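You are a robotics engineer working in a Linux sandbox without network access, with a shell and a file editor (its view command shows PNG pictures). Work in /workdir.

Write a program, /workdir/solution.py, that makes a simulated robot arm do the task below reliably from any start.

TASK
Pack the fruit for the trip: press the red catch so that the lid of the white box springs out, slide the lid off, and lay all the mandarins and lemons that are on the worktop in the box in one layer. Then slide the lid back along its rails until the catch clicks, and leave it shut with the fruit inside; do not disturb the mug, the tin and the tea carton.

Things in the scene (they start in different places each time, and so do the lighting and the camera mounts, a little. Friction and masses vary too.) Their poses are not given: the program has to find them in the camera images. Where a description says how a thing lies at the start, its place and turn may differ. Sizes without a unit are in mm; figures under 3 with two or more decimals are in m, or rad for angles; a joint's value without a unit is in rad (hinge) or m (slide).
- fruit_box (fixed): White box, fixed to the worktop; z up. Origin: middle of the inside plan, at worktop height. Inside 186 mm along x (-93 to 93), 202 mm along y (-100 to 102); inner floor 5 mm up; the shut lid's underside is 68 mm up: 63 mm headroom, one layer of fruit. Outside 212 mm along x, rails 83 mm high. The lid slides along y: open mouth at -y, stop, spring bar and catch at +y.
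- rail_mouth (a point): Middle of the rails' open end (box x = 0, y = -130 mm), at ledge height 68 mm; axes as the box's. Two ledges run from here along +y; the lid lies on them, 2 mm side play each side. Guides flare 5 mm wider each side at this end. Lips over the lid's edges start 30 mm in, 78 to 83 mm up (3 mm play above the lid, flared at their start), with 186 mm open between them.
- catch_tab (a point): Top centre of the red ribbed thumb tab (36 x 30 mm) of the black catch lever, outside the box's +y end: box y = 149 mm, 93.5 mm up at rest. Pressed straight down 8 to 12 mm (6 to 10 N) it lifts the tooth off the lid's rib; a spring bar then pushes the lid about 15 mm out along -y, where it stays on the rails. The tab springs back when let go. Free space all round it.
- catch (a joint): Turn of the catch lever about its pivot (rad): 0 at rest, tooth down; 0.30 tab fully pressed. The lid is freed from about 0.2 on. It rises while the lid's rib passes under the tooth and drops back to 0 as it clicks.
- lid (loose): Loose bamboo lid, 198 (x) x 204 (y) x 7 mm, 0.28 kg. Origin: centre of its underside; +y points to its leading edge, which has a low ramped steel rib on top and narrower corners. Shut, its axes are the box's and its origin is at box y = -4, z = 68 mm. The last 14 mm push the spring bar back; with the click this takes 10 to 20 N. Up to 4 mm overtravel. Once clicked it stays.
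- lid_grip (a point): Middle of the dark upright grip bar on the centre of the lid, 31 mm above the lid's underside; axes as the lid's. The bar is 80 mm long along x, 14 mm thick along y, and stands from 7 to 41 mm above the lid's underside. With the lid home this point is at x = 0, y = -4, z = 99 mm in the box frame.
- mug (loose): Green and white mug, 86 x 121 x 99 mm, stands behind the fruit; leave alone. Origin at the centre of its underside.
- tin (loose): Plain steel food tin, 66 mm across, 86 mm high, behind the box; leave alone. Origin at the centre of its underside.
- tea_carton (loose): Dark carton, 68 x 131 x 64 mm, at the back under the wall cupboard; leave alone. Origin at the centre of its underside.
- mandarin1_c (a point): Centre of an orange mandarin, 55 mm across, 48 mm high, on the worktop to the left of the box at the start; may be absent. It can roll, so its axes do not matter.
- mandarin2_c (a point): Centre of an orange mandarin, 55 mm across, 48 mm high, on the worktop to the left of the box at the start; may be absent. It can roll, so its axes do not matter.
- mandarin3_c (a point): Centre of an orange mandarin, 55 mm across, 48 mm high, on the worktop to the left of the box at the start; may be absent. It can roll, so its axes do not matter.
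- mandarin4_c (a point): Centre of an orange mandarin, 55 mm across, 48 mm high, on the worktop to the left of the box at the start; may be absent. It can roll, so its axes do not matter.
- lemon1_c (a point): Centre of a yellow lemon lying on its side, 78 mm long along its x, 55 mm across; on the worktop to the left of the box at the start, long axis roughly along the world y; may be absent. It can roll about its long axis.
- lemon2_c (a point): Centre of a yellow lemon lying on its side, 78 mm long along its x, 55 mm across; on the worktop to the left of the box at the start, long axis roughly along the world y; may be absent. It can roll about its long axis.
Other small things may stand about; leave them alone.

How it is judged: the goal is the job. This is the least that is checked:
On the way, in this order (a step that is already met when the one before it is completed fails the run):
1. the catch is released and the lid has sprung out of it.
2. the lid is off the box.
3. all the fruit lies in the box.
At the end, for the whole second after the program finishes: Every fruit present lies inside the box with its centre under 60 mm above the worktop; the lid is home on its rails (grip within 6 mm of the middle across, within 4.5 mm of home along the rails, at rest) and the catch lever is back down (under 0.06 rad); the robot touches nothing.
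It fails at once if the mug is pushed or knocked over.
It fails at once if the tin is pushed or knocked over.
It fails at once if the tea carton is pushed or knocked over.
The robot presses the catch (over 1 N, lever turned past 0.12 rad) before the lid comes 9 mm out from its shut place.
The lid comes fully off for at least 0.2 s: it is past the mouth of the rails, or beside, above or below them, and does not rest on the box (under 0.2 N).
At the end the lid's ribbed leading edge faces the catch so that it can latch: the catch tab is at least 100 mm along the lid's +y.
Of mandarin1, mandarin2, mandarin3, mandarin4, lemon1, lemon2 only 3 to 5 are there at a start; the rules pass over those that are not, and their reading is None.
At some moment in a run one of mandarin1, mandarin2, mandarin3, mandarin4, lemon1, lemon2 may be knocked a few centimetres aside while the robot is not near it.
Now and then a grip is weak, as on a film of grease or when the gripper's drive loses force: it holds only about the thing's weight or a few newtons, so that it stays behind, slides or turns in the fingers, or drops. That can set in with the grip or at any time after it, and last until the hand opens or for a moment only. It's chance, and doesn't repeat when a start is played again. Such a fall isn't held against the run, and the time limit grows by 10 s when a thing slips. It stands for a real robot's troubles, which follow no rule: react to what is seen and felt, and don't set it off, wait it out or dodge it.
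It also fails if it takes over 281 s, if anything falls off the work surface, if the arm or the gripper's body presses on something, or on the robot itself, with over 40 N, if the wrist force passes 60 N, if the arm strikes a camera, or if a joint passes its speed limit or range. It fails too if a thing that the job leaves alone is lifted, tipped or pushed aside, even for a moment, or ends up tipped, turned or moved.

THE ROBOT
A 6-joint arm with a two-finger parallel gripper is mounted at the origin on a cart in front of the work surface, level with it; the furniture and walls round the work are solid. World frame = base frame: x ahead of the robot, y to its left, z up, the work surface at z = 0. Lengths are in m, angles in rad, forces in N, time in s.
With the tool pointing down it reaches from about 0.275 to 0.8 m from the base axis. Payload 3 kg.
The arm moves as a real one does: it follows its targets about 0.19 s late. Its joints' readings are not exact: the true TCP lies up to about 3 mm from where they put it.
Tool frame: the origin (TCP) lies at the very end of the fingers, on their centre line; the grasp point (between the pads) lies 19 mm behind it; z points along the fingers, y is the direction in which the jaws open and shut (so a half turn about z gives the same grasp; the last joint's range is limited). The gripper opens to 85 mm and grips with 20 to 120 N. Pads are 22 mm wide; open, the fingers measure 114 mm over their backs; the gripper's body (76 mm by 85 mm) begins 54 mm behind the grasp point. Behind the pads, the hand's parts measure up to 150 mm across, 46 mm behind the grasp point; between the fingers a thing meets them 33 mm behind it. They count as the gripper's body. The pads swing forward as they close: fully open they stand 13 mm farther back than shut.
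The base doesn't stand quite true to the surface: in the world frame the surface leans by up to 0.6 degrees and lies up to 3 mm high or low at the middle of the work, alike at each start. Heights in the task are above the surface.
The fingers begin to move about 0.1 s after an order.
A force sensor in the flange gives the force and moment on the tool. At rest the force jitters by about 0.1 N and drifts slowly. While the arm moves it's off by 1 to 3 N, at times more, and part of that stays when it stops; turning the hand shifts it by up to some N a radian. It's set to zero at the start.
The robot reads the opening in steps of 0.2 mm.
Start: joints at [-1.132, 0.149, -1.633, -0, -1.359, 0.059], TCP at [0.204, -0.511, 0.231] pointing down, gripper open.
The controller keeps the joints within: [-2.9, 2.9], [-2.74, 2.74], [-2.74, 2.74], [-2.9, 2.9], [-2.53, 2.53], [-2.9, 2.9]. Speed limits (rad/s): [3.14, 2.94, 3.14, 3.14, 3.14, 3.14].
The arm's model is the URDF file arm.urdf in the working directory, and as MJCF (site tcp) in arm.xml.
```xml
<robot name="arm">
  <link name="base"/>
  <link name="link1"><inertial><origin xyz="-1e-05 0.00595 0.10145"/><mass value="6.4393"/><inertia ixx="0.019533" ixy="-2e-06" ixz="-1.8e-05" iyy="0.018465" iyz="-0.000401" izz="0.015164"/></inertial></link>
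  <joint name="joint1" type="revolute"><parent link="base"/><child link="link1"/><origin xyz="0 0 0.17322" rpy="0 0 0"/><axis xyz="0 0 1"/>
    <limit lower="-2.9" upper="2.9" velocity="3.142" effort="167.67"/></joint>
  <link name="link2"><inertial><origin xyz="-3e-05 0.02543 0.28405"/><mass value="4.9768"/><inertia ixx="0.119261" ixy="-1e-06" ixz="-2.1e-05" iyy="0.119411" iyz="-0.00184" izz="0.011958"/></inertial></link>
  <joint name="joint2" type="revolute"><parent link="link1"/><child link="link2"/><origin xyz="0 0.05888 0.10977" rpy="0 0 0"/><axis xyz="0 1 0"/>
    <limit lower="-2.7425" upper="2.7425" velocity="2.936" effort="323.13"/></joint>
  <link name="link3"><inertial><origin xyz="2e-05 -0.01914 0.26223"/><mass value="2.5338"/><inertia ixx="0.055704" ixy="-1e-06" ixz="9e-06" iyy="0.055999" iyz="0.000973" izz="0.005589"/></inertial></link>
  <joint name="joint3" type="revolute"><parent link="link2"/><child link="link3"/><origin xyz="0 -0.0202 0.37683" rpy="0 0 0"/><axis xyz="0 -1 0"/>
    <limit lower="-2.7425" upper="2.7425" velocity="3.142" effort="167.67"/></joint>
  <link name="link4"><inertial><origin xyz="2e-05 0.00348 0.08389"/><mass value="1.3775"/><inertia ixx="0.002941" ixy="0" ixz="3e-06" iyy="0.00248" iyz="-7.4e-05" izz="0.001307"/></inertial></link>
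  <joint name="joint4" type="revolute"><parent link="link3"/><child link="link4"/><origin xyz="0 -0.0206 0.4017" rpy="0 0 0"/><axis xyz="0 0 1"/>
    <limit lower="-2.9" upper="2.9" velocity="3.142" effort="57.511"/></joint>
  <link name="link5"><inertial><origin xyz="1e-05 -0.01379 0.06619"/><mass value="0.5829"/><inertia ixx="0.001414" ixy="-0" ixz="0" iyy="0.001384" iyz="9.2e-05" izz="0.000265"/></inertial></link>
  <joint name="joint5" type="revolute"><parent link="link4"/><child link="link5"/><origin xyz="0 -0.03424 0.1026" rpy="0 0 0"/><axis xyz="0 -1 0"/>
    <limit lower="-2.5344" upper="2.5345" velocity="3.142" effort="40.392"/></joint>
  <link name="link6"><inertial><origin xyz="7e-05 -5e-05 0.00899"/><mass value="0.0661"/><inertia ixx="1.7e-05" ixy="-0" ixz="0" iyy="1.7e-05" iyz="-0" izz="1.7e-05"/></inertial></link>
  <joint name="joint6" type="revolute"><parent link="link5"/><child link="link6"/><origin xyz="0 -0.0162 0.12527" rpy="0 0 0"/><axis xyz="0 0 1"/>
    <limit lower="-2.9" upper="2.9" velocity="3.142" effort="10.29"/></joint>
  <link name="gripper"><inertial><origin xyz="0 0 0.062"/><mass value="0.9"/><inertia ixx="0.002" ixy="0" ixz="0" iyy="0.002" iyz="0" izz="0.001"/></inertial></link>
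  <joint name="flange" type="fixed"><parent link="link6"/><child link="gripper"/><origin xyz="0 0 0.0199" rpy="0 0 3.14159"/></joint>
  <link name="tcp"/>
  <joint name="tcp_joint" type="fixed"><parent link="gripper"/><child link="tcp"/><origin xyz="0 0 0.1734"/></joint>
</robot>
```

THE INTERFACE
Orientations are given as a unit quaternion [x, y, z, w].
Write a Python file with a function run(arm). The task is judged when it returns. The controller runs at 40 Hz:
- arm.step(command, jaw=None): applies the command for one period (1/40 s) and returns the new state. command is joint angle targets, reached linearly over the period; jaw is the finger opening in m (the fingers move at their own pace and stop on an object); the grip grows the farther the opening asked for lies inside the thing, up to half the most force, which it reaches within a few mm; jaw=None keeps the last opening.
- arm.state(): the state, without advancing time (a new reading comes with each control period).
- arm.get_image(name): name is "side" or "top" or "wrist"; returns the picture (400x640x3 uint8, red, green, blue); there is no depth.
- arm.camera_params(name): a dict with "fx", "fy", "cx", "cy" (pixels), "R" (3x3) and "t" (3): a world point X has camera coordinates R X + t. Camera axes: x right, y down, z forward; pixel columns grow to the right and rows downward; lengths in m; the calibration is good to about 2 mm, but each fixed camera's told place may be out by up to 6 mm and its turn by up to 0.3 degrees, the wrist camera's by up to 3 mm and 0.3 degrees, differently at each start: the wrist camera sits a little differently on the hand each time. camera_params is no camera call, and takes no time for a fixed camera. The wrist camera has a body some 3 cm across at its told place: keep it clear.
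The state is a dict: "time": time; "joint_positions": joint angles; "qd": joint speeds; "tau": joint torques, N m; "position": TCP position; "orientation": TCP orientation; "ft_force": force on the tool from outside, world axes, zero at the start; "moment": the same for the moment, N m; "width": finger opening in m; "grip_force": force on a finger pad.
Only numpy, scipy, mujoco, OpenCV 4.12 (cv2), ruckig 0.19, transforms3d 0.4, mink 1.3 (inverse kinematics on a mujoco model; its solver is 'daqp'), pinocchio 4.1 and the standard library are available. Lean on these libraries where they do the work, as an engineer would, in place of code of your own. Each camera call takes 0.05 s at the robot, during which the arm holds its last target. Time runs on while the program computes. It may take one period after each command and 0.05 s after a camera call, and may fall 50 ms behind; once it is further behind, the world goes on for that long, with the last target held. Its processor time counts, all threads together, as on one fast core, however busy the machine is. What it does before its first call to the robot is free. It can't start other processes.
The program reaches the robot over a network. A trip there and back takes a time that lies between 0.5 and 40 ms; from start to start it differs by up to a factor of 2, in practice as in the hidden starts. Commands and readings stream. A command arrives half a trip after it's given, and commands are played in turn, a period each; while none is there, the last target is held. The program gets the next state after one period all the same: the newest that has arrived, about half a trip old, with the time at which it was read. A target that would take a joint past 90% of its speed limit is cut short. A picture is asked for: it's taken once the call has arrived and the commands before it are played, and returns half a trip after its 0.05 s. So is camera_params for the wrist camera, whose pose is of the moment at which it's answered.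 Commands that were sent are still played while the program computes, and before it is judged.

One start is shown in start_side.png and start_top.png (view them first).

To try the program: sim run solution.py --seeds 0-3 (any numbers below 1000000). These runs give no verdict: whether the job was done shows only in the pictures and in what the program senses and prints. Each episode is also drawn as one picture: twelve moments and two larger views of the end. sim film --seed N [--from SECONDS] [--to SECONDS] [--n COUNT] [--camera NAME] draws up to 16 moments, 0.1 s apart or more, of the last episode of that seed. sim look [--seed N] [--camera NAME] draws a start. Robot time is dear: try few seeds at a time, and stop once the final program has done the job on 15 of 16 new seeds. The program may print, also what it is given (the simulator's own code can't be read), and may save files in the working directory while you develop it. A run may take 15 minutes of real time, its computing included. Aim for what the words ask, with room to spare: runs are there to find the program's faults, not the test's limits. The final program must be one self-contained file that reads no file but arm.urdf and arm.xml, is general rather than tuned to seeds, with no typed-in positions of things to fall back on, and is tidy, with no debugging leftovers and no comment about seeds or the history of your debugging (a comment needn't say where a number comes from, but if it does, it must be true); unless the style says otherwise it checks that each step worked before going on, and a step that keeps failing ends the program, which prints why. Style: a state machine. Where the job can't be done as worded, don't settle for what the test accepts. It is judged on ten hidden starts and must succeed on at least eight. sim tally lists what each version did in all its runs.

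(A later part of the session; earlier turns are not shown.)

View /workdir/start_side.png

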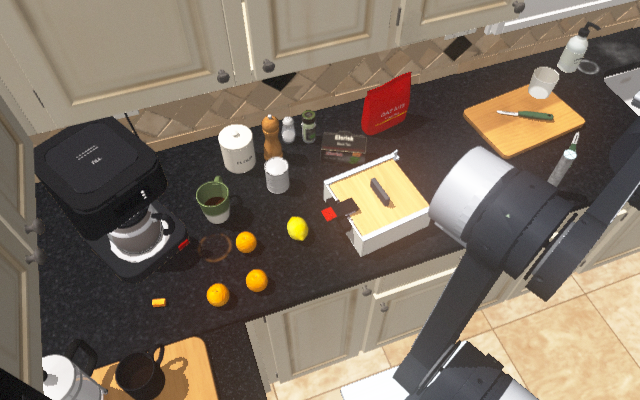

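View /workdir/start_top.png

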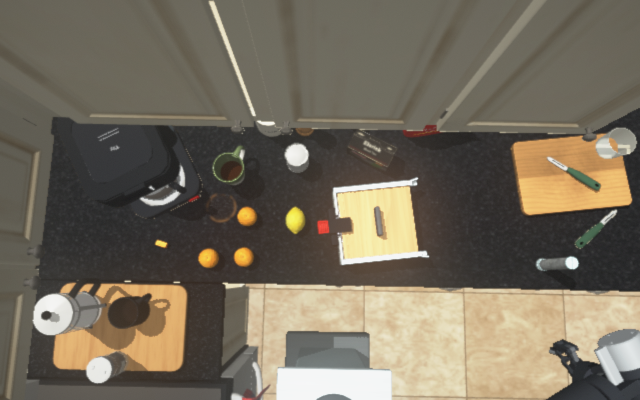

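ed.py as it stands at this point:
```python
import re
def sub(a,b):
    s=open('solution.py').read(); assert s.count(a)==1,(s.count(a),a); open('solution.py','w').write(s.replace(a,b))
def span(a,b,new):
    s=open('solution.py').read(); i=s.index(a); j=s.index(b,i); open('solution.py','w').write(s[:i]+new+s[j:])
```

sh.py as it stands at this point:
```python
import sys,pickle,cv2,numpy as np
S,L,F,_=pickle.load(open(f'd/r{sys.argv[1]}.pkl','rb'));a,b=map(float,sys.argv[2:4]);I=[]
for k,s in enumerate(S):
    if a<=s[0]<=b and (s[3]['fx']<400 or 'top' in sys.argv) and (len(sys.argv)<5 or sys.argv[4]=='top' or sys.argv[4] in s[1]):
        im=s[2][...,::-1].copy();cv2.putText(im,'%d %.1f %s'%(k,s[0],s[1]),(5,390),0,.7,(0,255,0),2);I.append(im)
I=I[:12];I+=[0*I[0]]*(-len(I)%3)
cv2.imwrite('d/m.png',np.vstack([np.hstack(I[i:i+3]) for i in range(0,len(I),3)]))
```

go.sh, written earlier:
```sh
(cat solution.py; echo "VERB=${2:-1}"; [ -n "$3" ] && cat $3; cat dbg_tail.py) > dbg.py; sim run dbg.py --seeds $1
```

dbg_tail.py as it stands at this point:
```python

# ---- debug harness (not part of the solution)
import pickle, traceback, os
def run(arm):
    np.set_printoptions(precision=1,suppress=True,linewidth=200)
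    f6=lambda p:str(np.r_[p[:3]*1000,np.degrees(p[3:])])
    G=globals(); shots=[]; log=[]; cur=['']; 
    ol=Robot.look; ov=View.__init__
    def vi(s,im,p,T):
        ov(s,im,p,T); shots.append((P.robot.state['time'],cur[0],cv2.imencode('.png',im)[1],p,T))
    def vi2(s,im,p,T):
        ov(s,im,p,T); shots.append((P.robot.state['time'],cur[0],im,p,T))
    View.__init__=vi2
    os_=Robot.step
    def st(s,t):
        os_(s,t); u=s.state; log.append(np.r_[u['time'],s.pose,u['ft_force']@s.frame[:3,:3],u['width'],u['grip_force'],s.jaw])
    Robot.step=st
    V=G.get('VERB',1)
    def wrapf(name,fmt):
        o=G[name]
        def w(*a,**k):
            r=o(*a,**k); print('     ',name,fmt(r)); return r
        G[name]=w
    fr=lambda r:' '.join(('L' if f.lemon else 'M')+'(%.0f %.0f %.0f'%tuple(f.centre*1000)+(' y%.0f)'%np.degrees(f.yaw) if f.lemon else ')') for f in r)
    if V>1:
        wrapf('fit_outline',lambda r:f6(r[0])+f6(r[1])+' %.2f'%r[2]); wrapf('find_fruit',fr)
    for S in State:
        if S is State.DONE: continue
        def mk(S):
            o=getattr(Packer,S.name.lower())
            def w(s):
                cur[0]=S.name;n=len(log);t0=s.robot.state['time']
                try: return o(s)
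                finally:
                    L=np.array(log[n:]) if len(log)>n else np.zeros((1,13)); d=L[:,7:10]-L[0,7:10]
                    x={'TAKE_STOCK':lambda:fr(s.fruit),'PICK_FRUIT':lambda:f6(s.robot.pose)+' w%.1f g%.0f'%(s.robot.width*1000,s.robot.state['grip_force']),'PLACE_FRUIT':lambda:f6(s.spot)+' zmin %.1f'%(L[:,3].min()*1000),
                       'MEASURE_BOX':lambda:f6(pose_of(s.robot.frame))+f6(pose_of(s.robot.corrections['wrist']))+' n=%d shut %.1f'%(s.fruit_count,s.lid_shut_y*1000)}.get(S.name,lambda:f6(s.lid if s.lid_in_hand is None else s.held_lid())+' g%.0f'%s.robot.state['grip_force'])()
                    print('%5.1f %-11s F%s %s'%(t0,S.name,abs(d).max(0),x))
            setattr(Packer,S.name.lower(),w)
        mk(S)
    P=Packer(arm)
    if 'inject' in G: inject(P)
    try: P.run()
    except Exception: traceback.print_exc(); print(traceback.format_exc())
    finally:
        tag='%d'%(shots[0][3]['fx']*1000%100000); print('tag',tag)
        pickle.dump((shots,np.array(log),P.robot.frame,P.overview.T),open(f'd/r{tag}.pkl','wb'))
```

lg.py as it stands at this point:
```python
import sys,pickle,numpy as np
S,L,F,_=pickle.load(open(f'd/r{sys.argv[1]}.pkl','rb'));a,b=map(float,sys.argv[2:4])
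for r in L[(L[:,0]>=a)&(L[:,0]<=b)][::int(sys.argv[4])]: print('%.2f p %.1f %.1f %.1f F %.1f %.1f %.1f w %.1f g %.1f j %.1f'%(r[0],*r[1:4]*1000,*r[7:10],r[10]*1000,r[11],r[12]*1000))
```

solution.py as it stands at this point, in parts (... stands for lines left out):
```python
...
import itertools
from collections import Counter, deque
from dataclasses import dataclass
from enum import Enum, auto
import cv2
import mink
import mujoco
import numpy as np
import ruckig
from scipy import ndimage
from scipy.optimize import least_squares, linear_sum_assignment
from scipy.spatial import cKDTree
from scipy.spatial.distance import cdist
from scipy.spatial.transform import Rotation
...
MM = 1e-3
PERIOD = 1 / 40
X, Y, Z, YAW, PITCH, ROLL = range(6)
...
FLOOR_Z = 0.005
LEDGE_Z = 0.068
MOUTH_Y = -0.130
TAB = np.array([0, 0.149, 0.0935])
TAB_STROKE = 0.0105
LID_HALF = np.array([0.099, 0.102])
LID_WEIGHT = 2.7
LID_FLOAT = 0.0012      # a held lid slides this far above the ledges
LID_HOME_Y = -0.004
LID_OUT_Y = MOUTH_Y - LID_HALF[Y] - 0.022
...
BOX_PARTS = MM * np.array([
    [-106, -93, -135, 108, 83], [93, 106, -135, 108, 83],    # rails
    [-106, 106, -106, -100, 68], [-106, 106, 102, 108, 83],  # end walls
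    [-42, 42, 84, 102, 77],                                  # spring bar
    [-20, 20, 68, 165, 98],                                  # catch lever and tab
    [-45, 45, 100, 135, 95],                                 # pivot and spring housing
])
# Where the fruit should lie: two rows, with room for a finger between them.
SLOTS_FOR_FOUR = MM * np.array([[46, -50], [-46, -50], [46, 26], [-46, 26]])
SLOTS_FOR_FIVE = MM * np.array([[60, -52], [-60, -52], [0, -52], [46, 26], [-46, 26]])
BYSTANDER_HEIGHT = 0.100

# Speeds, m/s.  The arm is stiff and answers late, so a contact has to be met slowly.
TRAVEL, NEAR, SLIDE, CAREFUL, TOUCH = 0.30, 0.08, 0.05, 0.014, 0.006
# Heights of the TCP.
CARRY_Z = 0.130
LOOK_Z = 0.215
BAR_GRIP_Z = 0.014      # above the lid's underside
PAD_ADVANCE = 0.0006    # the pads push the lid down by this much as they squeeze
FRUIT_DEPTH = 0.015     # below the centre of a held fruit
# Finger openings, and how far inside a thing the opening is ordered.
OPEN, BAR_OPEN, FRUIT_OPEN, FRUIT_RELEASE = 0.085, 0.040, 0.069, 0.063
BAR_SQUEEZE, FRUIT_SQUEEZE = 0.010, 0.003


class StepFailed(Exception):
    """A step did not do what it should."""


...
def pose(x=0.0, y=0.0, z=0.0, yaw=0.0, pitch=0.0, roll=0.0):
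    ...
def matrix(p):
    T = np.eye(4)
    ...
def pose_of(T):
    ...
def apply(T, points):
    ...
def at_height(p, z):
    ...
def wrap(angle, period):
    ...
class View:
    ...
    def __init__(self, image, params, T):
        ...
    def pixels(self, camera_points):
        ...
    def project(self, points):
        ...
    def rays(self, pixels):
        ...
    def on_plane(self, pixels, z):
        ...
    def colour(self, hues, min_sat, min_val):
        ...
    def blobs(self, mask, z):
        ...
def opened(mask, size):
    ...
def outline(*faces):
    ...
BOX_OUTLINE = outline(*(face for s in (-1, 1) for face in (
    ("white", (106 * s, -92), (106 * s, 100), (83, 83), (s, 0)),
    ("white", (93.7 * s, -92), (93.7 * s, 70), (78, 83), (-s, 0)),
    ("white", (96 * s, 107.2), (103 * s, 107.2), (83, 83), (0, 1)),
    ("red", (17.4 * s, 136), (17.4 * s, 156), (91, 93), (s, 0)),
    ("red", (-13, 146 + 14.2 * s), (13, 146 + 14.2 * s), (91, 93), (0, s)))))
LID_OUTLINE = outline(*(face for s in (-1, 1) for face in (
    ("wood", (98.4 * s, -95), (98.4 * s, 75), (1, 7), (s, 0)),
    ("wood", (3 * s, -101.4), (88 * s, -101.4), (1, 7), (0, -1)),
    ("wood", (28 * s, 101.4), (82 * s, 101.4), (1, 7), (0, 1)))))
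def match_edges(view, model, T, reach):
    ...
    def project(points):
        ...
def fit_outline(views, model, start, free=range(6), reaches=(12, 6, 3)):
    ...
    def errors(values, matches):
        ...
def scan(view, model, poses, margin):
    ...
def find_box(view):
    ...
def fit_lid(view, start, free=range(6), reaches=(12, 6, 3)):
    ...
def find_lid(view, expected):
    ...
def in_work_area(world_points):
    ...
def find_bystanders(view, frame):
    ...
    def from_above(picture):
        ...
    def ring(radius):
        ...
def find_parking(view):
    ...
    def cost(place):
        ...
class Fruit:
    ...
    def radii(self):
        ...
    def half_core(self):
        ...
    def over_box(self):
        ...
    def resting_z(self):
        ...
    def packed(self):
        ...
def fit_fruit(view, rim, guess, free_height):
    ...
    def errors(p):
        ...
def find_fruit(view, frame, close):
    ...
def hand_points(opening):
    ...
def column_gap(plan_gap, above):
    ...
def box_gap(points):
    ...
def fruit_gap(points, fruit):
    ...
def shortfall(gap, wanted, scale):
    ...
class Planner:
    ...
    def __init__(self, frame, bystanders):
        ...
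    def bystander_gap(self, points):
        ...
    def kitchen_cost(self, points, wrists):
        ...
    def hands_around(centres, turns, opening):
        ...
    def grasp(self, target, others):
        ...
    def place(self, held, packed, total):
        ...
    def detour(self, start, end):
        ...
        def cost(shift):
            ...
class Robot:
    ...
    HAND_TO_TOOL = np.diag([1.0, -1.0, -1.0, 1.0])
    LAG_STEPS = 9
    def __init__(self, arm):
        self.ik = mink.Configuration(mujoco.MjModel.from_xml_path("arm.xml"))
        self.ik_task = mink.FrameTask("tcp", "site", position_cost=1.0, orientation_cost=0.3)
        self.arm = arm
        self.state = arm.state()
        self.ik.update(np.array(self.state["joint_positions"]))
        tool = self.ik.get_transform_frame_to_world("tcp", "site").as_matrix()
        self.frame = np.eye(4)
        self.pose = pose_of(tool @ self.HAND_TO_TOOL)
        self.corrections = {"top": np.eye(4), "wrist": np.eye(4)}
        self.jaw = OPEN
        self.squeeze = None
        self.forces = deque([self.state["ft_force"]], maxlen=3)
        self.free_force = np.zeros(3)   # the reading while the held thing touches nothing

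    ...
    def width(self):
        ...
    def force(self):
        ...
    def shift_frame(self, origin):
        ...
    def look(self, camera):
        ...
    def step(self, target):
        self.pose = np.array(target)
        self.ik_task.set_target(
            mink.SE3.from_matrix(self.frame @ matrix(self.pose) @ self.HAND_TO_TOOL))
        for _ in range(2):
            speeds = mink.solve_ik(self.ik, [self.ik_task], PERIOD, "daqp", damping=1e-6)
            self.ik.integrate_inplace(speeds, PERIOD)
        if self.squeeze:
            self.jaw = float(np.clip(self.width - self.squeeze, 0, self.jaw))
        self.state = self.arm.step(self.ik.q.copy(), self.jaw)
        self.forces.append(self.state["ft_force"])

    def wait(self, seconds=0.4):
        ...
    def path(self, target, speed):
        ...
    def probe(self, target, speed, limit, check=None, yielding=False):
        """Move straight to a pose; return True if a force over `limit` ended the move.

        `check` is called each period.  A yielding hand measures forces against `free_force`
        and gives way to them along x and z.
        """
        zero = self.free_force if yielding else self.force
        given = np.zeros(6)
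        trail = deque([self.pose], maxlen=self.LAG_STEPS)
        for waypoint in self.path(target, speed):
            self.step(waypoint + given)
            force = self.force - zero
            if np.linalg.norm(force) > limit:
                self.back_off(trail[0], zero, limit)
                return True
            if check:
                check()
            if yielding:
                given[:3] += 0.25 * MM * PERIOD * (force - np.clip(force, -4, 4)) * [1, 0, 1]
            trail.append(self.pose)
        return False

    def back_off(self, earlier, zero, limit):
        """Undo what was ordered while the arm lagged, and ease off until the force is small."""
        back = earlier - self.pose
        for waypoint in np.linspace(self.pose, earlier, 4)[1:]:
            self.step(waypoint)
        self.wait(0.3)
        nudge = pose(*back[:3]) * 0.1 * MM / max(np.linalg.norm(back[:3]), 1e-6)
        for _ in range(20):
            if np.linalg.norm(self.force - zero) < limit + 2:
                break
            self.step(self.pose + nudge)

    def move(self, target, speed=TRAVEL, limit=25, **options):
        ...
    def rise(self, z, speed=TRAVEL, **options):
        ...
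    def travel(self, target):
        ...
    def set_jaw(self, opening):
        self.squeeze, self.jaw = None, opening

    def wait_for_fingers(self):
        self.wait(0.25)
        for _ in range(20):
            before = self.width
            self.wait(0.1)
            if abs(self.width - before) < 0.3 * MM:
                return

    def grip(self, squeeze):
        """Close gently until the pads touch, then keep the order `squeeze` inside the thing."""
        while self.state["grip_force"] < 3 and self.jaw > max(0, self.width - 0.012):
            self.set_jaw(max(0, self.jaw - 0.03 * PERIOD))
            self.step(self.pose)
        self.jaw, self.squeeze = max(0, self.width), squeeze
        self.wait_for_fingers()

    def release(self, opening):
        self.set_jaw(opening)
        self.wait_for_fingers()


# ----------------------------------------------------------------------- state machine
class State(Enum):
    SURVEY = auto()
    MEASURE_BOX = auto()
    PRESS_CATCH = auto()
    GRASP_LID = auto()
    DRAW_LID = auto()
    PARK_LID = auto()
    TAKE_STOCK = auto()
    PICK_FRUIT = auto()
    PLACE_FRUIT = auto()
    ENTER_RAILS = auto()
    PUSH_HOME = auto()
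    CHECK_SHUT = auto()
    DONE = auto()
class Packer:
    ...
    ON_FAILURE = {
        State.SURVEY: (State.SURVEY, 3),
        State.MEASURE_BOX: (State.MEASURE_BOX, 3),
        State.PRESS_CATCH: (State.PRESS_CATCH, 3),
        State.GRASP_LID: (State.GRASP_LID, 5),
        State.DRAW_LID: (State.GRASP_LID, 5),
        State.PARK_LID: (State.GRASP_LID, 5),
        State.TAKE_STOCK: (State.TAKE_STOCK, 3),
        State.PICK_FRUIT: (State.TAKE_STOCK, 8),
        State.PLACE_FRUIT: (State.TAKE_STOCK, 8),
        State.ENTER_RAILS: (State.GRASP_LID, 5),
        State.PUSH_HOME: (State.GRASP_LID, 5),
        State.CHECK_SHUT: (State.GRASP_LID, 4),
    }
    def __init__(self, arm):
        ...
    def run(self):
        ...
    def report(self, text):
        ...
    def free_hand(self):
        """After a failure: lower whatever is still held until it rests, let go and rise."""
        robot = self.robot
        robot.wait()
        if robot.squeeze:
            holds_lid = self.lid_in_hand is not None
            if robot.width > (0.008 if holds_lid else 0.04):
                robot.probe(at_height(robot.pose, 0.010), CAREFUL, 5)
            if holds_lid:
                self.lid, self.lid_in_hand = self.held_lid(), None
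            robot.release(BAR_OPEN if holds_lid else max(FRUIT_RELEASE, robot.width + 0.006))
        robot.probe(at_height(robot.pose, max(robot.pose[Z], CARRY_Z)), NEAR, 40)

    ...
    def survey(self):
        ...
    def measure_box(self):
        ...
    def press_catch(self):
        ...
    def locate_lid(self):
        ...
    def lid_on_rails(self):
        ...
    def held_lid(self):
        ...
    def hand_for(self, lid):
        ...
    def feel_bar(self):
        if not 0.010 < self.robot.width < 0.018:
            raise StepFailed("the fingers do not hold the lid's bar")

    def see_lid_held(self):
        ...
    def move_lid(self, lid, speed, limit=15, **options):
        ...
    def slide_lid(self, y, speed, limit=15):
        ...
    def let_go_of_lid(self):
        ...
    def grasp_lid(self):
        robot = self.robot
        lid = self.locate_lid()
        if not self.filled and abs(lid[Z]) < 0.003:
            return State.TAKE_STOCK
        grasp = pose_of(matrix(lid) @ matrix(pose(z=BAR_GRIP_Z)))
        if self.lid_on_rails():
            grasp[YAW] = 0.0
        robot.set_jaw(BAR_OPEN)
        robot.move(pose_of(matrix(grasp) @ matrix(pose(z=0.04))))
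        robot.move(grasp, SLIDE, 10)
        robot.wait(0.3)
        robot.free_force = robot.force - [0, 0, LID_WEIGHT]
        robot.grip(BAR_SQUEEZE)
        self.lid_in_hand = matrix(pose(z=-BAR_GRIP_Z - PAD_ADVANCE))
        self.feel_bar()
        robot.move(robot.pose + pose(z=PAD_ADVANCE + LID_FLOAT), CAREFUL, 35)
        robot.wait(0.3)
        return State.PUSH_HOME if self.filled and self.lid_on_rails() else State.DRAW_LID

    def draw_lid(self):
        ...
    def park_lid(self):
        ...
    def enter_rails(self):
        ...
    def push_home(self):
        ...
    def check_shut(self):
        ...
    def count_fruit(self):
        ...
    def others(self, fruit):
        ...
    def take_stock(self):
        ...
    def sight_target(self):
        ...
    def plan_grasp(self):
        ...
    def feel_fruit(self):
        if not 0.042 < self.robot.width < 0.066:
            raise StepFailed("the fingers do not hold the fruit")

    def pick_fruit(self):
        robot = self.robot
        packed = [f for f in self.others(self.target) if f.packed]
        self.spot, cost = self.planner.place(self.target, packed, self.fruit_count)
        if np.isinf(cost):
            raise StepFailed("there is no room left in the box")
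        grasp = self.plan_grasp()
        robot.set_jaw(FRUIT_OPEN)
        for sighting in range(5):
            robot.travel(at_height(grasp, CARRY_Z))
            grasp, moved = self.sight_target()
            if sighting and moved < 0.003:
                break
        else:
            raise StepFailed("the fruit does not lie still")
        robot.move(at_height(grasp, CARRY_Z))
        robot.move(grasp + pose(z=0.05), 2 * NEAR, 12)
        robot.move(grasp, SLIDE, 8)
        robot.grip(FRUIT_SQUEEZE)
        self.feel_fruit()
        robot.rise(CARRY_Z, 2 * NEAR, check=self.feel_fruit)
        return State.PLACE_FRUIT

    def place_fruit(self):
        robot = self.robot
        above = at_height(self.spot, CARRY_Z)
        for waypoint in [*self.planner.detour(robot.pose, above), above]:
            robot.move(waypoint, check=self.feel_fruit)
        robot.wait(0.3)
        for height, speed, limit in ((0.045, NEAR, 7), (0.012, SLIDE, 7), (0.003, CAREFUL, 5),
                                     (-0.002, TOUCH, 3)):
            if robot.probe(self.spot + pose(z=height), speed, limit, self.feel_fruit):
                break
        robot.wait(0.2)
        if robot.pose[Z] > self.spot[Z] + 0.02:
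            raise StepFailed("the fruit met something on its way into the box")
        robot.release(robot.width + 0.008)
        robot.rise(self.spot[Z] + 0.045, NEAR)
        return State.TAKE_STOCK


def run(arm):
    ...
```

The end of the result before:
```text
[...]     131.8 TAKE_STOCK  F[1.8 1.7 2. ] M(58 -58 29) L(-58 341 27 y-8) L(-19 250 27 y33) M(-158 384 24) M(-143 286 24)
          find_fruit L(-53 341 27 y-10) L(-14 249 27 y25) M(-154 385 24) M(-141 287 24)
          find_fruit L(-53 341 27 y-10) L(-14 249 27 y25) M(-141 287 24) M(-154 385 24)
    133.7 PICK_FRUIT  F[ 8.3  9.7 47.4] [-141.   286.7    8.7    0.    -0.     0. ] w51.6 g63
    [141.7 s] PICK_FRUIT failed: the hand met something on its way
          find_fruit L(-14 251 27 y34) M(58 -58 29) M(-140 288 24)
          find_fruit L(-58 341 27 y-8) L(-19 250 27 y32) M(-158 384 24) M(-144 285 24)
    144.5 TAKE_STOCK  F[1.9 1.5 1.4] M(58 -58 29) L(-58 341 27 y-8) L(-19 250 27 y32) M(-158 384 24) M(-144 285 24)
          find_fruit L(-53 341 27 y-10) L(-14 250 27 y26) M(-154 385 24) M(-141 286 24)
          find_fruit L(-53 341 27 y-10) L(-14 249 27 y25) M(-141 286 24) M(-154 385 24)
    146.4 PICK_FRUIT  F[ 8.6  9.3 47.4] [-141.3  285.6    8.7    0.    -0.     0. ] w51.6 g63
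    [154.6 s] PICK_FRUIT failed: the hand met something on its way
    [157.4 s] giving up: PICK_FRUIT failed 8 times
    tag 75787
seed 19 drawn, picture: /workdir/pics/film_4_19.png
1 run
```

```bash
cd /workdir; python3 lg.py 75787 45.6 47.4 1;echo; python3 lg.py 75787 51.5 55.1 4
```

```text
45.61 p -122.4 201.6 16.5 F -0.5 -0.0 -0.0 w 69.1 g 0.0 j 69.0
45.63 p -122.4 201.6 15.2 F -0.2 -0.1 -0.3 w 69.1 g 0.0 j 69.0
45.66 p -122.4 201.6 14.0 F -0.7 -0.2 -0.1 w 69.1 g 0.0 j 69.0
45.68 p -122.4 201.6 12.8 F -0.8 0.1 -0.4 w 69.1 g 0.0 j 69.0
45.71 p -122.4 201.6 11.6 F -1.4 -0.4 -0.3 w 69.1 g 0.0 j 69.0
45.73 p -122.4 201.6 10.6 F -0.9 0.1 -0.1 w 69.1 g 0.0 j 69.0
45.76 p -122.4 201.6 9.8 F -0.3 0.1 0.1 w 69.1 g 0.0 j 69.0
45.78 p -122.4 201.6 9.4 F -0.5 0.4 0.5 w 69.1 g 0.0 j 69.0
45.81 p -122.4 201.6 9.1 F -0.7 0.1 -0.0 w 69.1 g 0.0 j 69.0
45.83 p -122.4 201.6 9.0 F -0.7 0.2 0.1 w 69.1 g 0.0 j 69.0
45.86 p -122.4 201.6 9.0 F -0.6 0.5 -0.1 w 69.1 g 0.0 j 69.0
45.88 p -122.4 201.6 9.0 F -0.5 0.4 -0.1 w 69.1 g 0.0 j 69.0
45.91 p -122.4 201.6 9.0 F -0.9 0.2 0.1 w 69.1 g 0.0 j 68.2
45.93 p -122.4 201.6 9.0 F -1.3 -0.1 -0.2 w 69.1 g 0.0 j 67.5
45.96 p -122.4 201.6 9.0 F -1.2 -0.1 -0.4 w 69.1 g 0.0 j 66.8
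45.98 p -122.4 201.6 9.0 F -0.6 -0.5 -0.5 w 69.1 g 0.0 j 66.0
46.01 p -122.4 201.6 9.0 F -0.6 -0.6 -0.2 w 68.6 g 0.0 j 65.2
46.03 p -122.4 201.6 9.0 F -0.6 0.2 -0.1 w 67.9 g 0.0 j 64.5
46.06 p -122.4 201.6 9.0 F -0.9 -0.1 -0.1 w 66.9 g 0.0 j 63.8
46.08 p -122.4 201.6 9.0 F -0.9 -0.0 -0.3 w 66.2 g 0.0 j 63.0
46.11 p -122.4 201.6 9.0 F -0.6 0.1 -0.2 w 65.5 g 0.0 j 62.2
46.13 p -122.4 201.6 9.0 F -0.5 0.0 -0.0 w 64.8 g 0.0 j 61.5
46.16 p -122.4 201.6 9.0 F -0.8 0.1 -0.2 w 64.1 g 0.0 j 60.8
46.18 p -122.4 201.6 9.0 F -0.7 0.0 -0.1 w 63.3 g 0.0 j 60.0
46.21 p -122.4 201.6 9.0 F -0.9 0.0 -0.0 w 62.6 g 0.0 j 59.2
46.23 p -122.4 201.6 9.0 F -0.9 0.1 -0.1 w 61.9 g 0.0 j 58.5
46.26 p -122.4 201.6 9.0 F -0.7 0.1 -0.1 w 60.9 g 0.0 j 57.7
46.28 p -122.4 201.6 9.0 F -0.8 0.0 -0.2 w 60.2 g 0.0 j 57.0
46.31 p -122.4 201.6 9.0 F -0.4 0.2 -0.1 w 59.5 g 0.0 j 56.2
46.33 p -122.4 201.6 9.0 F -0.5 0.2 0.1 w 58.8 g 0.0 j 55.5
46.36 p -122.4 201.6 9.0 F -0.9 0.3 -0.0 w 58.1 g 0.0 j 54.7
46.38 p -122.4 201.6 9.0 F -0.5 0.1 -0.2 w 57.4 g 0.0 j 54.0
46.41 p -122.4 201.6 9.0 F -0.6 0.2 -0.2 w 56.6 g 0.0 j 53.2
46.43 p -122.4 201.6 9.0 F -0.4 0.3 -0.3 w 55.7 g 0.0 j 52.5
46.46 p -122.4 201.6 9.0 F -0.7 0.1 -0.1 w 55.0 g 0.0 j 51.7
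46.48 p -122.4 201.6 9.0 F -0.6 -0.0 -0.1 w 54.3 g 0.0 j 51.0
46.51 p -122.4 201.6 9.0 F -0.5 0.0 -0.2 w 53.5 g 0.0 j 50.2
46.53 p -122.4 201.6 9.0 F -0.5 -0.2 0.7 w 52.8 g 0.6 j 49.5
46.56 p -122.4 201.6 9.0 F -1.8 -0.2 7.5 w 52.1 g 5.7 j 48.7
46.58 p -122.4 201.6 9.0 F -4.0 -1.1 17.1 w 51.6 g 15.0 j 49.1
46.61 p -122.4 201.6 9.0 F -6.4 -2.1 27.8 w 50.9 g 27.0 j 48.6
46.63 p -122.4 201.6 9.0 F -9.2 -3.1 38.5 w 50.7 g 40.5 j 47.9
46.66 p -122.4 201.6 9.0 F -12.0 -4.7 48.3 w 50.2 g 53.8 j 47.7
46.68 p -122.4 201.6 9.0 F -12.2 -4.5 50.9 w 50.2 g 52.7 j 47.2
46.71 p -122.4 201.6 9.0 F 6.6 8.1 2.2 w 49.7 g 41.4 j 47.2
46.73 p -122.4 201.6 9.0 F -0.2 -0.9 2.8 w 49.2 g 54.4 j 46.7
46.76 p -122.4 201.6 9.0 F 0.3 1.2 7.2 w 49.0 g 60.5 j 46.2
46.78 p -122.4 201.6 9.0 F 1.0 1.0 6.4 w 49.0 g 60.8 j 46.0
46.81 p -122.4 201.6 9.0 F 0.9 1.3 6.3 w 49.0 g 60.7 j 46.0
46.83 p -122.4 201.6 9.0 F 1.0 1.0 6.2 w 49.0 g 60.8 j 46.0
46.86 p -122.4 201.6 9.0 F 1.0 1.0 6.3 w 49.0 g 60.8 j 46.0
46.88 p -122.4 201.6 9.0 F 0.9 1.0 6.3 w 49.0 g 60.8 j 46.0
46.91 p -122.4 201.6 9.0 F 1.1 1.2 6.3 w 49.0 g 60.8 j 46.0
46.93 p -122.4 201.6 9.0 F 1.0 1.2 6.3 w 49.0 g 60.8 j 46.0
46.96 p -122.4 201.6 9.1 F 0.9 1.0 6.4 w 49.0 g 60.8 j 46.0
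46.98 p -122.4 201.6 9.4 F 1.1 1.1 6.1 w 49.0 g 60.8 j 46.0
47.01 p -122.4 201.6 9.8 F 0.9 1.1 6.2 w 49.0 g 60.8 j 46.0
47.03 p -122.4 201.6 10.6 F 0.9 1.1 6.2 w 49.0 g 60.8 j 46.0
47.06 p -122.4 201.6 11.8 F 0.8 1.2 6.3 w 49.0 g 60.8 j 46.0
47.08 p -122.4 201.6 13.5 F 1.1 1.0 6.1 w 49.0 g 60.8 j 46.0
47.11 p -122.4 201.6 15.6 F 1.0 1.0 6.4 w 49.0 g 60.8 j 46.0
47.13 p -122.4 201.6 18.3 F 0.9 1.2 6.2 w 49.0 g 60.8 j 46.0
47.16 p -122.4 201.6 21.3 F 0.7 1.0 6.1 w 49.0 g 60.8 j 46.0
47.18 p -122.4 201.6 24.7 F 0.8 1.2 6.3 w 49.0 g 60.8 j 46.0
47.21 p -122.4 201.6 28.4 F 1.0 1.4 4.1 w 49.0 g 61.0 j 46.0
47.23 p -122.4 201.6 32.2 F 0.0 0.2 -2.0 w 49.0 g 61.9 j 46.0
47.26 p -122.4 201.6 36.2 F 0.1 0.4 -2.0 w 49.0 g 61.9 j 46.0
47.28 p -122.4 201.6 40.2 F -1.0 -0.3 -1.9 w 49.0 g 61.9 j 46.0
47.31 p -122.4 201.6 44.2 F -0.0 0.7 -1.5 w 49.0 g 61.9 j 46.0
47.33 p -122.4 201.6 48.2 F -0.6 0.4 -1.4 w 49.0 g 61.9 j 46.0
47.36 p -122.4 201.6 52.2 F -0.6 0.1 -1.6 w 49.0 g 61.9 j 46.0
47.38 p -122.4 201.6 56.2 F -1.2 -0.1 -1.4 w 49.0 g 61.9 j 46.0

51.51 p 60.9 -49.6 32.2 F -0.8 0.3 -1.1 w 49.0 g 61.9 j 46.0
51.61 p 60.9 -49.6 27.8 F -0.2 -0.1 -1.3 w 49.0 g 61.9 j 46.0
51.71 p 60.9 -49.6 26.7 F -0.7 -0.3 -1.1 w 49.0 g 61.9 j 46.0
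51.81 p 60.9 -49.6 26.4 F -0.7 -0.3 -1.4 w 49.0 g 61.9 j 46.0
51.91 p 60.9 -49.6 25.0 F -0.8 0.4 -1.3 w 49.0 g 61.9 j 46.0
52.01 p 60.9 -49.6 23.6 F -0.5 0.3 -1.4 w 49.0 g 61.9 j 46.0
52.11 p 60.9 -49.6 22.2 F -1.1 0.2 -1.0 w 49.0 g 61.9 j 46.0
52.21 p 60.9 -49.6 20.8 F -0.9 0.3 -0.5 w 49.0 g 61.9 j 46.0
52.31 p 60.9 -49.6 19.4 F -0.3 0.1 -0.9 w 49.0 g 61.9 j 46.0
52.41 p 60.9 -49.6 18.0 F -0.4 0.4 -1.0 w 49.0 g 61.9 j 46.0
52.51 p 60.9 -49.6 17.7 F -0.9 -0.2 -1.1 w 49.0 g 61.9 j 46.0
52.61 p 60.9 -49.6 17.2 F -0.5 0.3 -1.1 w 49.0 g 61.9 j 46.0
52.71 p 60.9 -49.6 16.6 F -0.4 0.4 -0.8 w 49.0 g 61.9 j 46.0
52.81 p 60.9 -49.6 16.0 F -0.5 0.0 -0.6 w 49.0 g 61.9 j 46.0
52.91 p 60.9 -49.6 15.4 F -1.7 0.3 3.4 w 49.0 g 62.6 j 46.0
53.01 p 60.9 -49.6 16.7 F -2.9 0.9 7.6 w 49.0 g 63.1 j 46.0
53.11 p 60.9 -49.6 16.7 F -3.0 1.1 7.4 w 49.0 g 63.1 j 46.0
53.21 p 60.9 -49.6 16.7 F -3.2 0.9 7.4 w 49.0 g 63.1 j 46.0
53.31 p 60.9 -49.6 16.8 F -3.0 0.8 7.6 w 49.0 g 63.1 j 46.0
53.41 p 60.9 -49.6 17.2 F -3.0 1.0 7.7 w 49.0 g 63.1 j 46.0
53.51 p 60.9 -49.6 17.6 F -3.2 0.8 7.5 w 49.0 g 63.1 j 46.0
53.61 p 60.9 -49.6 18.0 F -3.0 0.8 7.5 w 49.0 g 63.1 j 46.0
53.71 p 60.9 -49.6 18.4 F -3.3 1.0 7.5 w 49.0 g 63.1 j 46.0
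53.81 p 60.9 -49.6 18.7 F -3.1 0.9 7.6 w 49.0 g 63.1 j 46.0
53.91 p 60.9 -49.6 18.7 F -3.1 1.0 7.5 w 49.0 g 63.1 j 46.0
54.01 p 60.9 -49.6 18.7 F -3.2 0.8 7.4 w 49.0 g 63.1 j 57.0
54.11 p 60.9 -49.6 18.7 F -0.9 0.2 -0.9 w 50.4 g 7.3 j 57.0
54.21 p 60.9 -49.6 18.7 F -0.8 0.0 -0.3 w 56.9 g 0.0 j 57.0
54.31 p 60.9 -49.6 18.7 F -0.8 0.1 -0.1 w 56.9 g 0.0 j 57.0
54.41 p 60.9 -49.6 19.1 F -0.5 0.3 -0.5 w 56.9 g 0.0 j 57.0
54.51 p 60.9 -49.6 23.0 F -0.4 0.0 -0.9 w 56.9 g 0.0 j 57.0
54.61 p 60.9 -49.6 30.6 F -0.1 0.4 -1.3 w 56.9 g 0.0 j 57.0
54.71 p 60.9 -49.6 38.6 F -0.5 0.3 -1.0 w 56.9 g 0.0 j 57.0
54.81 p 60.9 -49.6 46.6 F -1.2 0.3 -1.4 w 56.9 g 0.1 j 57.0
54.91 p 60.9 -49.6 54.4 F -0.3 0.2 -0.5 w 56.9 g 0.0 j 57.0
55.01 p 60.9 -49.6 59.1 F -0.1 0.1 -0.3 w 56.9 g 0.0 j 57.0
```

```bash
cd /workdir; python3 - <<'E'
from ed import *
sub('''# Finger openings, and how far inside a thing the opening is ordered.''','# Finger openings.')
sub('BAR_SQUEEZE, FRUIT_SQUEEZE = 0.010, 0.003','''# Least pad forces, N.  Squeezing drives the pads forward, so a fruit is held only lightly
# until it is off the worktop.
LIGHT_GRIP, FRUIT_GRIP, BAR_GRIP = 4, 26, 55''')
sub('''        if self.squeeze:
            self.jaw = float(np.clip(self.width - self.squeeze, 0, self.jaw))
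''','''        if self.state["grip_force"] < self.squeeze and self.jaw > self.width - 0.006:
            self.jaw = max(0.0, self.jaw - 0.006 * PERIOD)
''')
sub('''        self.forces.append(self.state["ft_force"])
''','''        self.forces.append(self.state["ft_force"])
        self.pad_forces.append(self.state["grip_force"])
''')
sub('''        self.squeeze = None
''','''        self.squeeze = 0                # the fingers creep shut until they feel this force
        self.pad_forces = deque([0.0], maxlen=6)
''')
sub('self.squeeze, self.jaw = None, opening','self.squeeze, self.jaw = 0, opening')
span('    def grip(self, squeeze)','    def release','''    def grip(self, widest, narrowest):
        """Close quickly to `widest`, then slowly until the pads hold something lightly."""
        self.set_jaw(widest)
        self.wait(0.25)
        self.squeeze = LIGHT_GRIP
        while (self.state["grip_force"] < LIGHT_GRIP
               and self.jaw > max(narrowest, self.width - 0.005)):
            self.step(self.pose)
        self.wait(0.2)

    def holds(self, narrowest, widest):
        return narrowest < self.width < widest and max(self.pad_forces) > 0.2

''')
sub('robot.width > (0.008 if holds_lid else 0.04)','robot.holds(0.008, OPEN)')
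sub('not 0.010 < self.robot.width < 0.018','not self.robot.holds(0.010, 0.018)')
sub('not 0.042 < self.robot.width < 0.066','not self.robot.holds(0.040, 0.066)')
sub('''        robot.grip(BAR_SQUEEZE)
''','''        robot.release(0.022)
        robot.grip(0.017, 0.009)
        robot.squeeze = BAR_GRIP
        robot.wait(0.5)
''')
sub('''        robot.grip(FRUIT_SQUEEZE)
        self.feel_fruit()
''','''        robot.grip(0.060, 0.042)
        self.feel_fruit()
        robot.rise(grasp[Z] + 0.012, SLIDE)
        robot.squeeze = FRUIT_GRIP
        robot.wait(0.15)
''')
sub('robot.release(robot.width + 0.008)','robot.release(robot.width + 0.010)')
sub('SLIDE, CAREFUL, TOUCH = 0.30, 0.08, 0.05, 0.014','SLIDE, CAREFUL, TOUCH = 0.30, 0.08, 0.05, 0.012')
sub("* 0.1 * MM / max","* 0.3 * MM / max")
sub("for _ in range(20):\n            if np.linalg.norm(self.force - zero) < limit + 2","for _ in range(10):\n            if np.linalg.norm(self.force - zero) < limit + 6")
E
sed -i 's/if V>1:/if V>1:/' dbg_tail.py; bash go.sh 19 1
```

```text
seed 19: ran (184.9 s, 4.38 s of it while the program computed)
  peaks (forces smoothed over 0.04 s; joint_speed as a share of its limit): {'wrist_N': 38.09, 'joint_speed': 0.41}
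  printed:
      0.0 SURVEY      F[0. 0. 0.] [ 0. -4. 68.  0.  0.  0.] g0
      0.0 MEASURE_BOX F[2.1 1.4 1.6] [532.4 -51.6   3.2 -10.8   0.5   0.2][-1.6 -0.1 -0.   0.   0.1  0.1] n=5 shut -4.9
     10.4 PRESS_CATCH F[4.9 5.2 4.5] [  0.  -23.   68.    0.1   0.    0. ] g0
     19.8 GRASP_LID   F[ 4.6  1.1 13.4] [  0.  -22.9  69.2   0.   -0.    0. ] g7
     25.3 DRAW_LID    F[0.9 2.2 6.6] [   0.  -254.    69.4    0.    -0.     0. ] g63
     30.6 PARK_LID    F[ 2.2  1.3 12.3] [  40.9 -253.4    0.    -0.1    0.     0. ] g0
     38.8 TAKE_STOCK  F[1.  1.6 1. ] L(-57 341 27 y-9) L(-19 250 27 y32) M(-141 292 24) M(-158 384 24) M(-125 201 24)
     40.7 PICK_FRUIT  F[ 2.4  1.9 14.3] [-122.5  201.6  130.     0.    -0.     0. ] w50.4 g37
     49.5 PLACE_FRUIT F[1.7 1.7 6.9] [ 60.9 -49.6  14.7   0.  -11.5 -13.8] zmin 17.2
     56.0 TAKE_STOCK  F[1.1 1.  1.9] M(63 -50 29) L(-57 341 27 y-9) L(-19 250 27 y32) M(-141 292 24) M(-158 384 24)
     58.0 PICK_FRUIT  F[ 2.5  3.3 13.5] [-138.1  291.9  130.     0.    -0.     0. ] w52.3 g38
     66.9 PLACE_FRUIT F[1.4 2.  9.6] [-60.9 -49.6  14.7   0.   11.5 -13.8] zmin 17.3
     73.8 TAKE_STOCK  F[1.2 1.5 1.4] M(63 -50 29) M(-64 -50 29) L(-57 341 27 y-9) L(-19 250 27 y32) M(-158 384 24)
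     75.8 PICK_FRUIT  F[ 1.8  3.  13.9] [-154.8  384.4  130.     0.    -0.     0. ] w51.9 g37
     85.2 PLACE_FRUIT F[1.3 1.5 7.9] [  0.  -49.6  14.4   0.    0.  -13.8] zmin 16.0
     92.4 TAKE_STOCK  F[1.3 0.9 1.7] M(63 -50 29) M(0 -50 29) M(-64 -50 29) L(-58 341 27 y-8) L(-19 250 27 y32)
     94.4 PICK_FRUIT  F[ 3.9  2.4 14.2] [-15.4 250.5 130.   28.3  -0.    0. ] w52.6 g37
    103.5 PLACE_FRUIT F[ 2.5  2.1 13.9] [-46.   26.   17.5  22.9   0.    0. ] zmin 15.6
    110.8 TAKE_STOCK  F[1.2 1.4 1.9] M(63 -50 29) M(0 -50 29) M(-64 -50 29) L(-46 26 32 y21) L(-58 341 27 y-9)
    112.9 PICK_FRUIT  F[ 2.5  2.4 13.2] [-53.7 341.6 130.  -12.7  -0.    0. ] w52.6 g38
    122.2 PLACE_FRUIT F[ 1.4  1.5 10. ] [ 46.   26.   17.5 -22.9   0.    0. ] zmin 15.6
    129.8 TAKE_STOCK  F[1.4 1.1 2.5] L(45 25 32 y-16) M(63 -50 29) M(-0 -50 29) L(-46 26 32 y22) M(-64 -50 29)
    131.9 GRASP_LID   F[ 2.8  3.1 13.9] [  41.2 -253.7    1.2   -0.1   -0.     0. ] g58
    138.8 DRAW_LID    F[0.3 0.3 0.4] [  41.2 -253.7    1.2   -0.1   -0.     0. ] g58
    [139.2 s] DRAW_LID failed: the hand met something on its way
    142.9 GRASP_LID   F[ 4.6  2.  15.3] [  40.9 -253.4    1.2   -0.1   -0.     0. ] g58
    148.9 DRAW_LID    F[0.4 0.4 0.3] [  40.9 -253.4    1.2   -0.1   -0.     0. ] g58
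    [149.3 s] DRAW_LID failed: the hand met something on its way
    153.1 GRASP_LID   F[ 4.4  2.9 16.8] [  41.  -253.2    1.2   -0.2   -0.     0. ] g58
    159.1 DRAW_LID    F[0.3 0.2 0.5] [  41.  -253.2    1.2   -0.2   -0.     0. ] g58
    [159.5 s] DRAW_LID failed: the hand met something on its way
    163.2 GRASP_LID   F[ 5.3  1.6 15.8] [  41.2 -252.8    1.2   -0.3   -0.     0. ] g58
    169.3 DRAW_LID    F[0.2 0.2 0.2] [  41.2 -252.8    1.2   -0.3   -0.     0. ] g58
    [169.7 s] DRAW_LID failed: the hand met something on its way
    173.4 GRASP_LID   F[ 5.1  1.1 15.2] [  41.1 -252.5    1.2   -0.3   -0.     0. ] g58
    179.5 DRAW_LID    F[0.3 0.2 0.3] [  41.1 -252.5    1.2   -0.3   -0.     0. ] g58
    [179.9 s] DRAW_LID failed: the hand met something on its way
    [183.6 s] giving up: DRAW_LID failed 5 times
    tag 75787
seed 19 drawn, picture: /workdir/pics/film_5_19.png
1 run
```

```bash
cd /workdir; python3 lg.py 75787 23.5 27 6; python3 sh.py 75787 56 140 TAKE; cp d/m.png d/m1.png; python3 - <<'E'
from ed import *
sub('''        robot.squeeze = BAR_GRIP
        robot.wait(0.5)
''','')
sub('''        robot.move(robot.pose + pose(z=PAD_ADVANCE + LID_FLOAT), CAREFUL, 35)
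        robot.wait(0.3)
''','''        robot.move(robot.pose + pose(z=PAD_ADVANCE + LID_FLOAT), CAREFUL, 35)
        robot.squeeze = BAR_GRIP
''')
sub('''        given = np.zeros(6)
''','''        preload = np.linalg.norm(self.force - zero)
        given = np.zeros(6)
''')
sub('''            if np.linalg.norm(force) > limit:''','''            preload = min(preload, np.linalg.norm(force))
            if np.linalg.norm(force) > max(limit, preload + limit / 2):''')
E
sed -i "s/u\['grip_force'\],s.jaw\]/u['grip_force'],s.jaw,(u['position']-s.frame[:3,3])@s.frame[:3,:3]]/" dbg_tail.py; sed -i "s/j %.1f'%/j %.1f act %.1f %.1f %.1f'%/; s/r\[12\]\*1000))/*r[12:16]*1000))/" lg.py; bash go.sh 22 1
```

View /workdir/d/m1.png

```text
23.52 p 0.0 -22.9 82.0 F -0.7 0.1 -0.1 w 17.0 g 0.0 j 16.5
23.67 p 0.0 -22.9 82.0 F -0.8 0.2 -0.1 w 16.3 g 0.0 j 15.6
23.82 p 0.0 -22.9 82.0 F -0.7 0.0 -0.1 w 15.3 g 0.0 j 14.7
23.97 p 0.0 -22.9 82.0 F -0.7 1.1 0.1 w 14.6 g 0.4 j 13.8
24.12 p 0.0 -22.9 82.0 F -1.9 0.4 3.1 w 13.9 g 11.6 j 13.2
24.27 p 0.0 -22.9 82.0 F -2.6 0.3 5.8 w 13.6 g 19.7 j 13.2
24.42 p 0.0 -22.9 82.0 F -3.3 0.2 7.0 w 13.6 g 26.8 j 12.3
24.57 p 0.0 -22.9 82.0 F -5.1 0.5 13.3 w 13.1 g 50.1 j 11.4
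24.72 p 0.0 -22.9 82.0 F -0.2 0.2 -1.2 w 13.9 g 7.7 j 10.5
24.87 p 0.0 -22.9 82.6 F -0.3 0.0 -0.8 w 13.9 g 6.6 j 9.6
25.02 p 0.0 -22.9 83.8 F -0.6 0.1 -0.9 w 13.9 g 6.6 j 8.7
25.17 p 0.0 -22.9 83.8 F -0.5 0.1 -0.9 w 13.9 g 6.6 j 7.8
25.32 p 0.0 -22.9 83.8 F -0.4 0.1 -0.9 w 13.9 g 6.6 j 7.8
25.47 p 0.0 -23.8 83.8 F -0.3 0.4 -0.8 w 13.9 g 6.6 j 7.8
25.62 p 0.0 -25.6 83.8 F -0.1 1.0 -0.1 w 13.9 g 6.4 j 7.8
25.77 p 0.0 -27.4 83.8 F -0.1 1.1 0.0 w 13.9 g 6.4 j 7.8
25.92 p 0.0 -28.0 83.8 F -1.0 0.7 -0.8 w 13.9 g 6.4 j 7.8
26.07 p 0.0 -32.9 83.8 F -0.8 1.2 -0.9 w 13.9 g 6.1 j 7.8
26.22 p 0.0 -40.4 83.8 F -0.7 1.1 -1.1 w 13.9 g 5.8 j 7.8
26.37 p 0.0 -47.9 83.8 F -0.8 0.9 -1.4 w 13.9 g 6.1 j 7.8
26.52 p 0.0 -55.4 83.8 F -0.5 0.6 -0.5 w 13.9 g 6.5 j 7.8
26.67 p 0.0 -62.9 83.8 F -0.5 1.0 -0.7 w 13.9 g 6.5 j 7.8
26.82 p 0.0 -70.4 83.8 F -0.7 1.2 -1.0 w 13.9 g 6.5 j 7.8
26.97 p 0.0 -77.9 83.8 F -0.8 0.6 -0.9 w 13.9 g 6.5 j 7.8
seed 22: ran (64.08 s, 0.47 s of it while the program computed)
  peaks (forces smoothed over 0.04 s; joint_speed as a share of its limit): {'wrist_N': 37.38, 'joint_speed': 0.41}
  printed:
      0.0 SURVEY      F[0. 0. 0.] [ 0. -4. 68.  0.  0.  0.] g0
      0.0 MEASURE_BOX F[3.4 1.7 1.2] [ 531.1 -129.9    1.5    3.1    0.3    0.4][0.1 0.3 0.1 0.  0.1 0.1] n=4 shut -4.5
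      9.6 PRESS_CATCH F[4.2 3.6 4.4] [  0.  -22.7  68.    0.    0.    0. ] g0
     18.9 GRASP_LID   F[1.3 3.9 5.7] [ -0.  -22.6  69.2   0.   -0.    0. ] g20
     23.6 DRAW_LID    F[3.  1.3 9.2] [ -0.  -23.5  69.3   0.   -0.    0. ] g58
    [ 24.4 s] DRAW_LID failed: the hand met something on its way
     27.2 GRASP_LID   F[1.4 4.  4.9] [ -0.  -22.6  69.2   0.   -0.    0. ] g20
     32.5 DRAW_LID    F[3.2 1.4 9.3] [ -0.  -23.2  69.3   0.   -0.    0. ] g58
    [ 33.2 s] DRAW_LID failed: the hand met something on its way
     36.1 GRASP_LID   F[1.6 4.2 4.8] [ -0.  -22.2  69.2   0.   -0.    0. ] g20
     41.4 DRAW_LID    F[3.  1.6 9.1] [ -0.  -23.2  69.3   0.   -0.    0. ] g58
    [ 42.1 s] DRAW_LID failed: the hand met something on its way
     45.0 GRASP_LID   F[1.4 4.7 6.2] [ -0.  -21.9  69.2   0.   -0.    0. ] g20
     50.3 DRAW_LID    F[3.  1.4 9.2] [ -0.  -22.5  69.3   0.   -0.    0. ] g58
    [ 51.0 s] DRAW_LID failed: the hand met something on its way
     53.9 GRASP_LID   F[1.8 4.5 5.3] [ -0.  -21.7  69.2   0.   -0.    0. ] g20
     59.1 DRAW_LID    F[2.9 1.8 9.2] [ -0.  -22.7  69.3   0.   -0.    0. ] g58
    [ 59.9 s] DRAW_LID failed: the hand met something on its way
    [ 62.8 s] giving up: DRAW_LID failed 5 times
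    tag 75787
seed 22 drawn, picture: /workdir/pics/film_6_22.png
1 run
```

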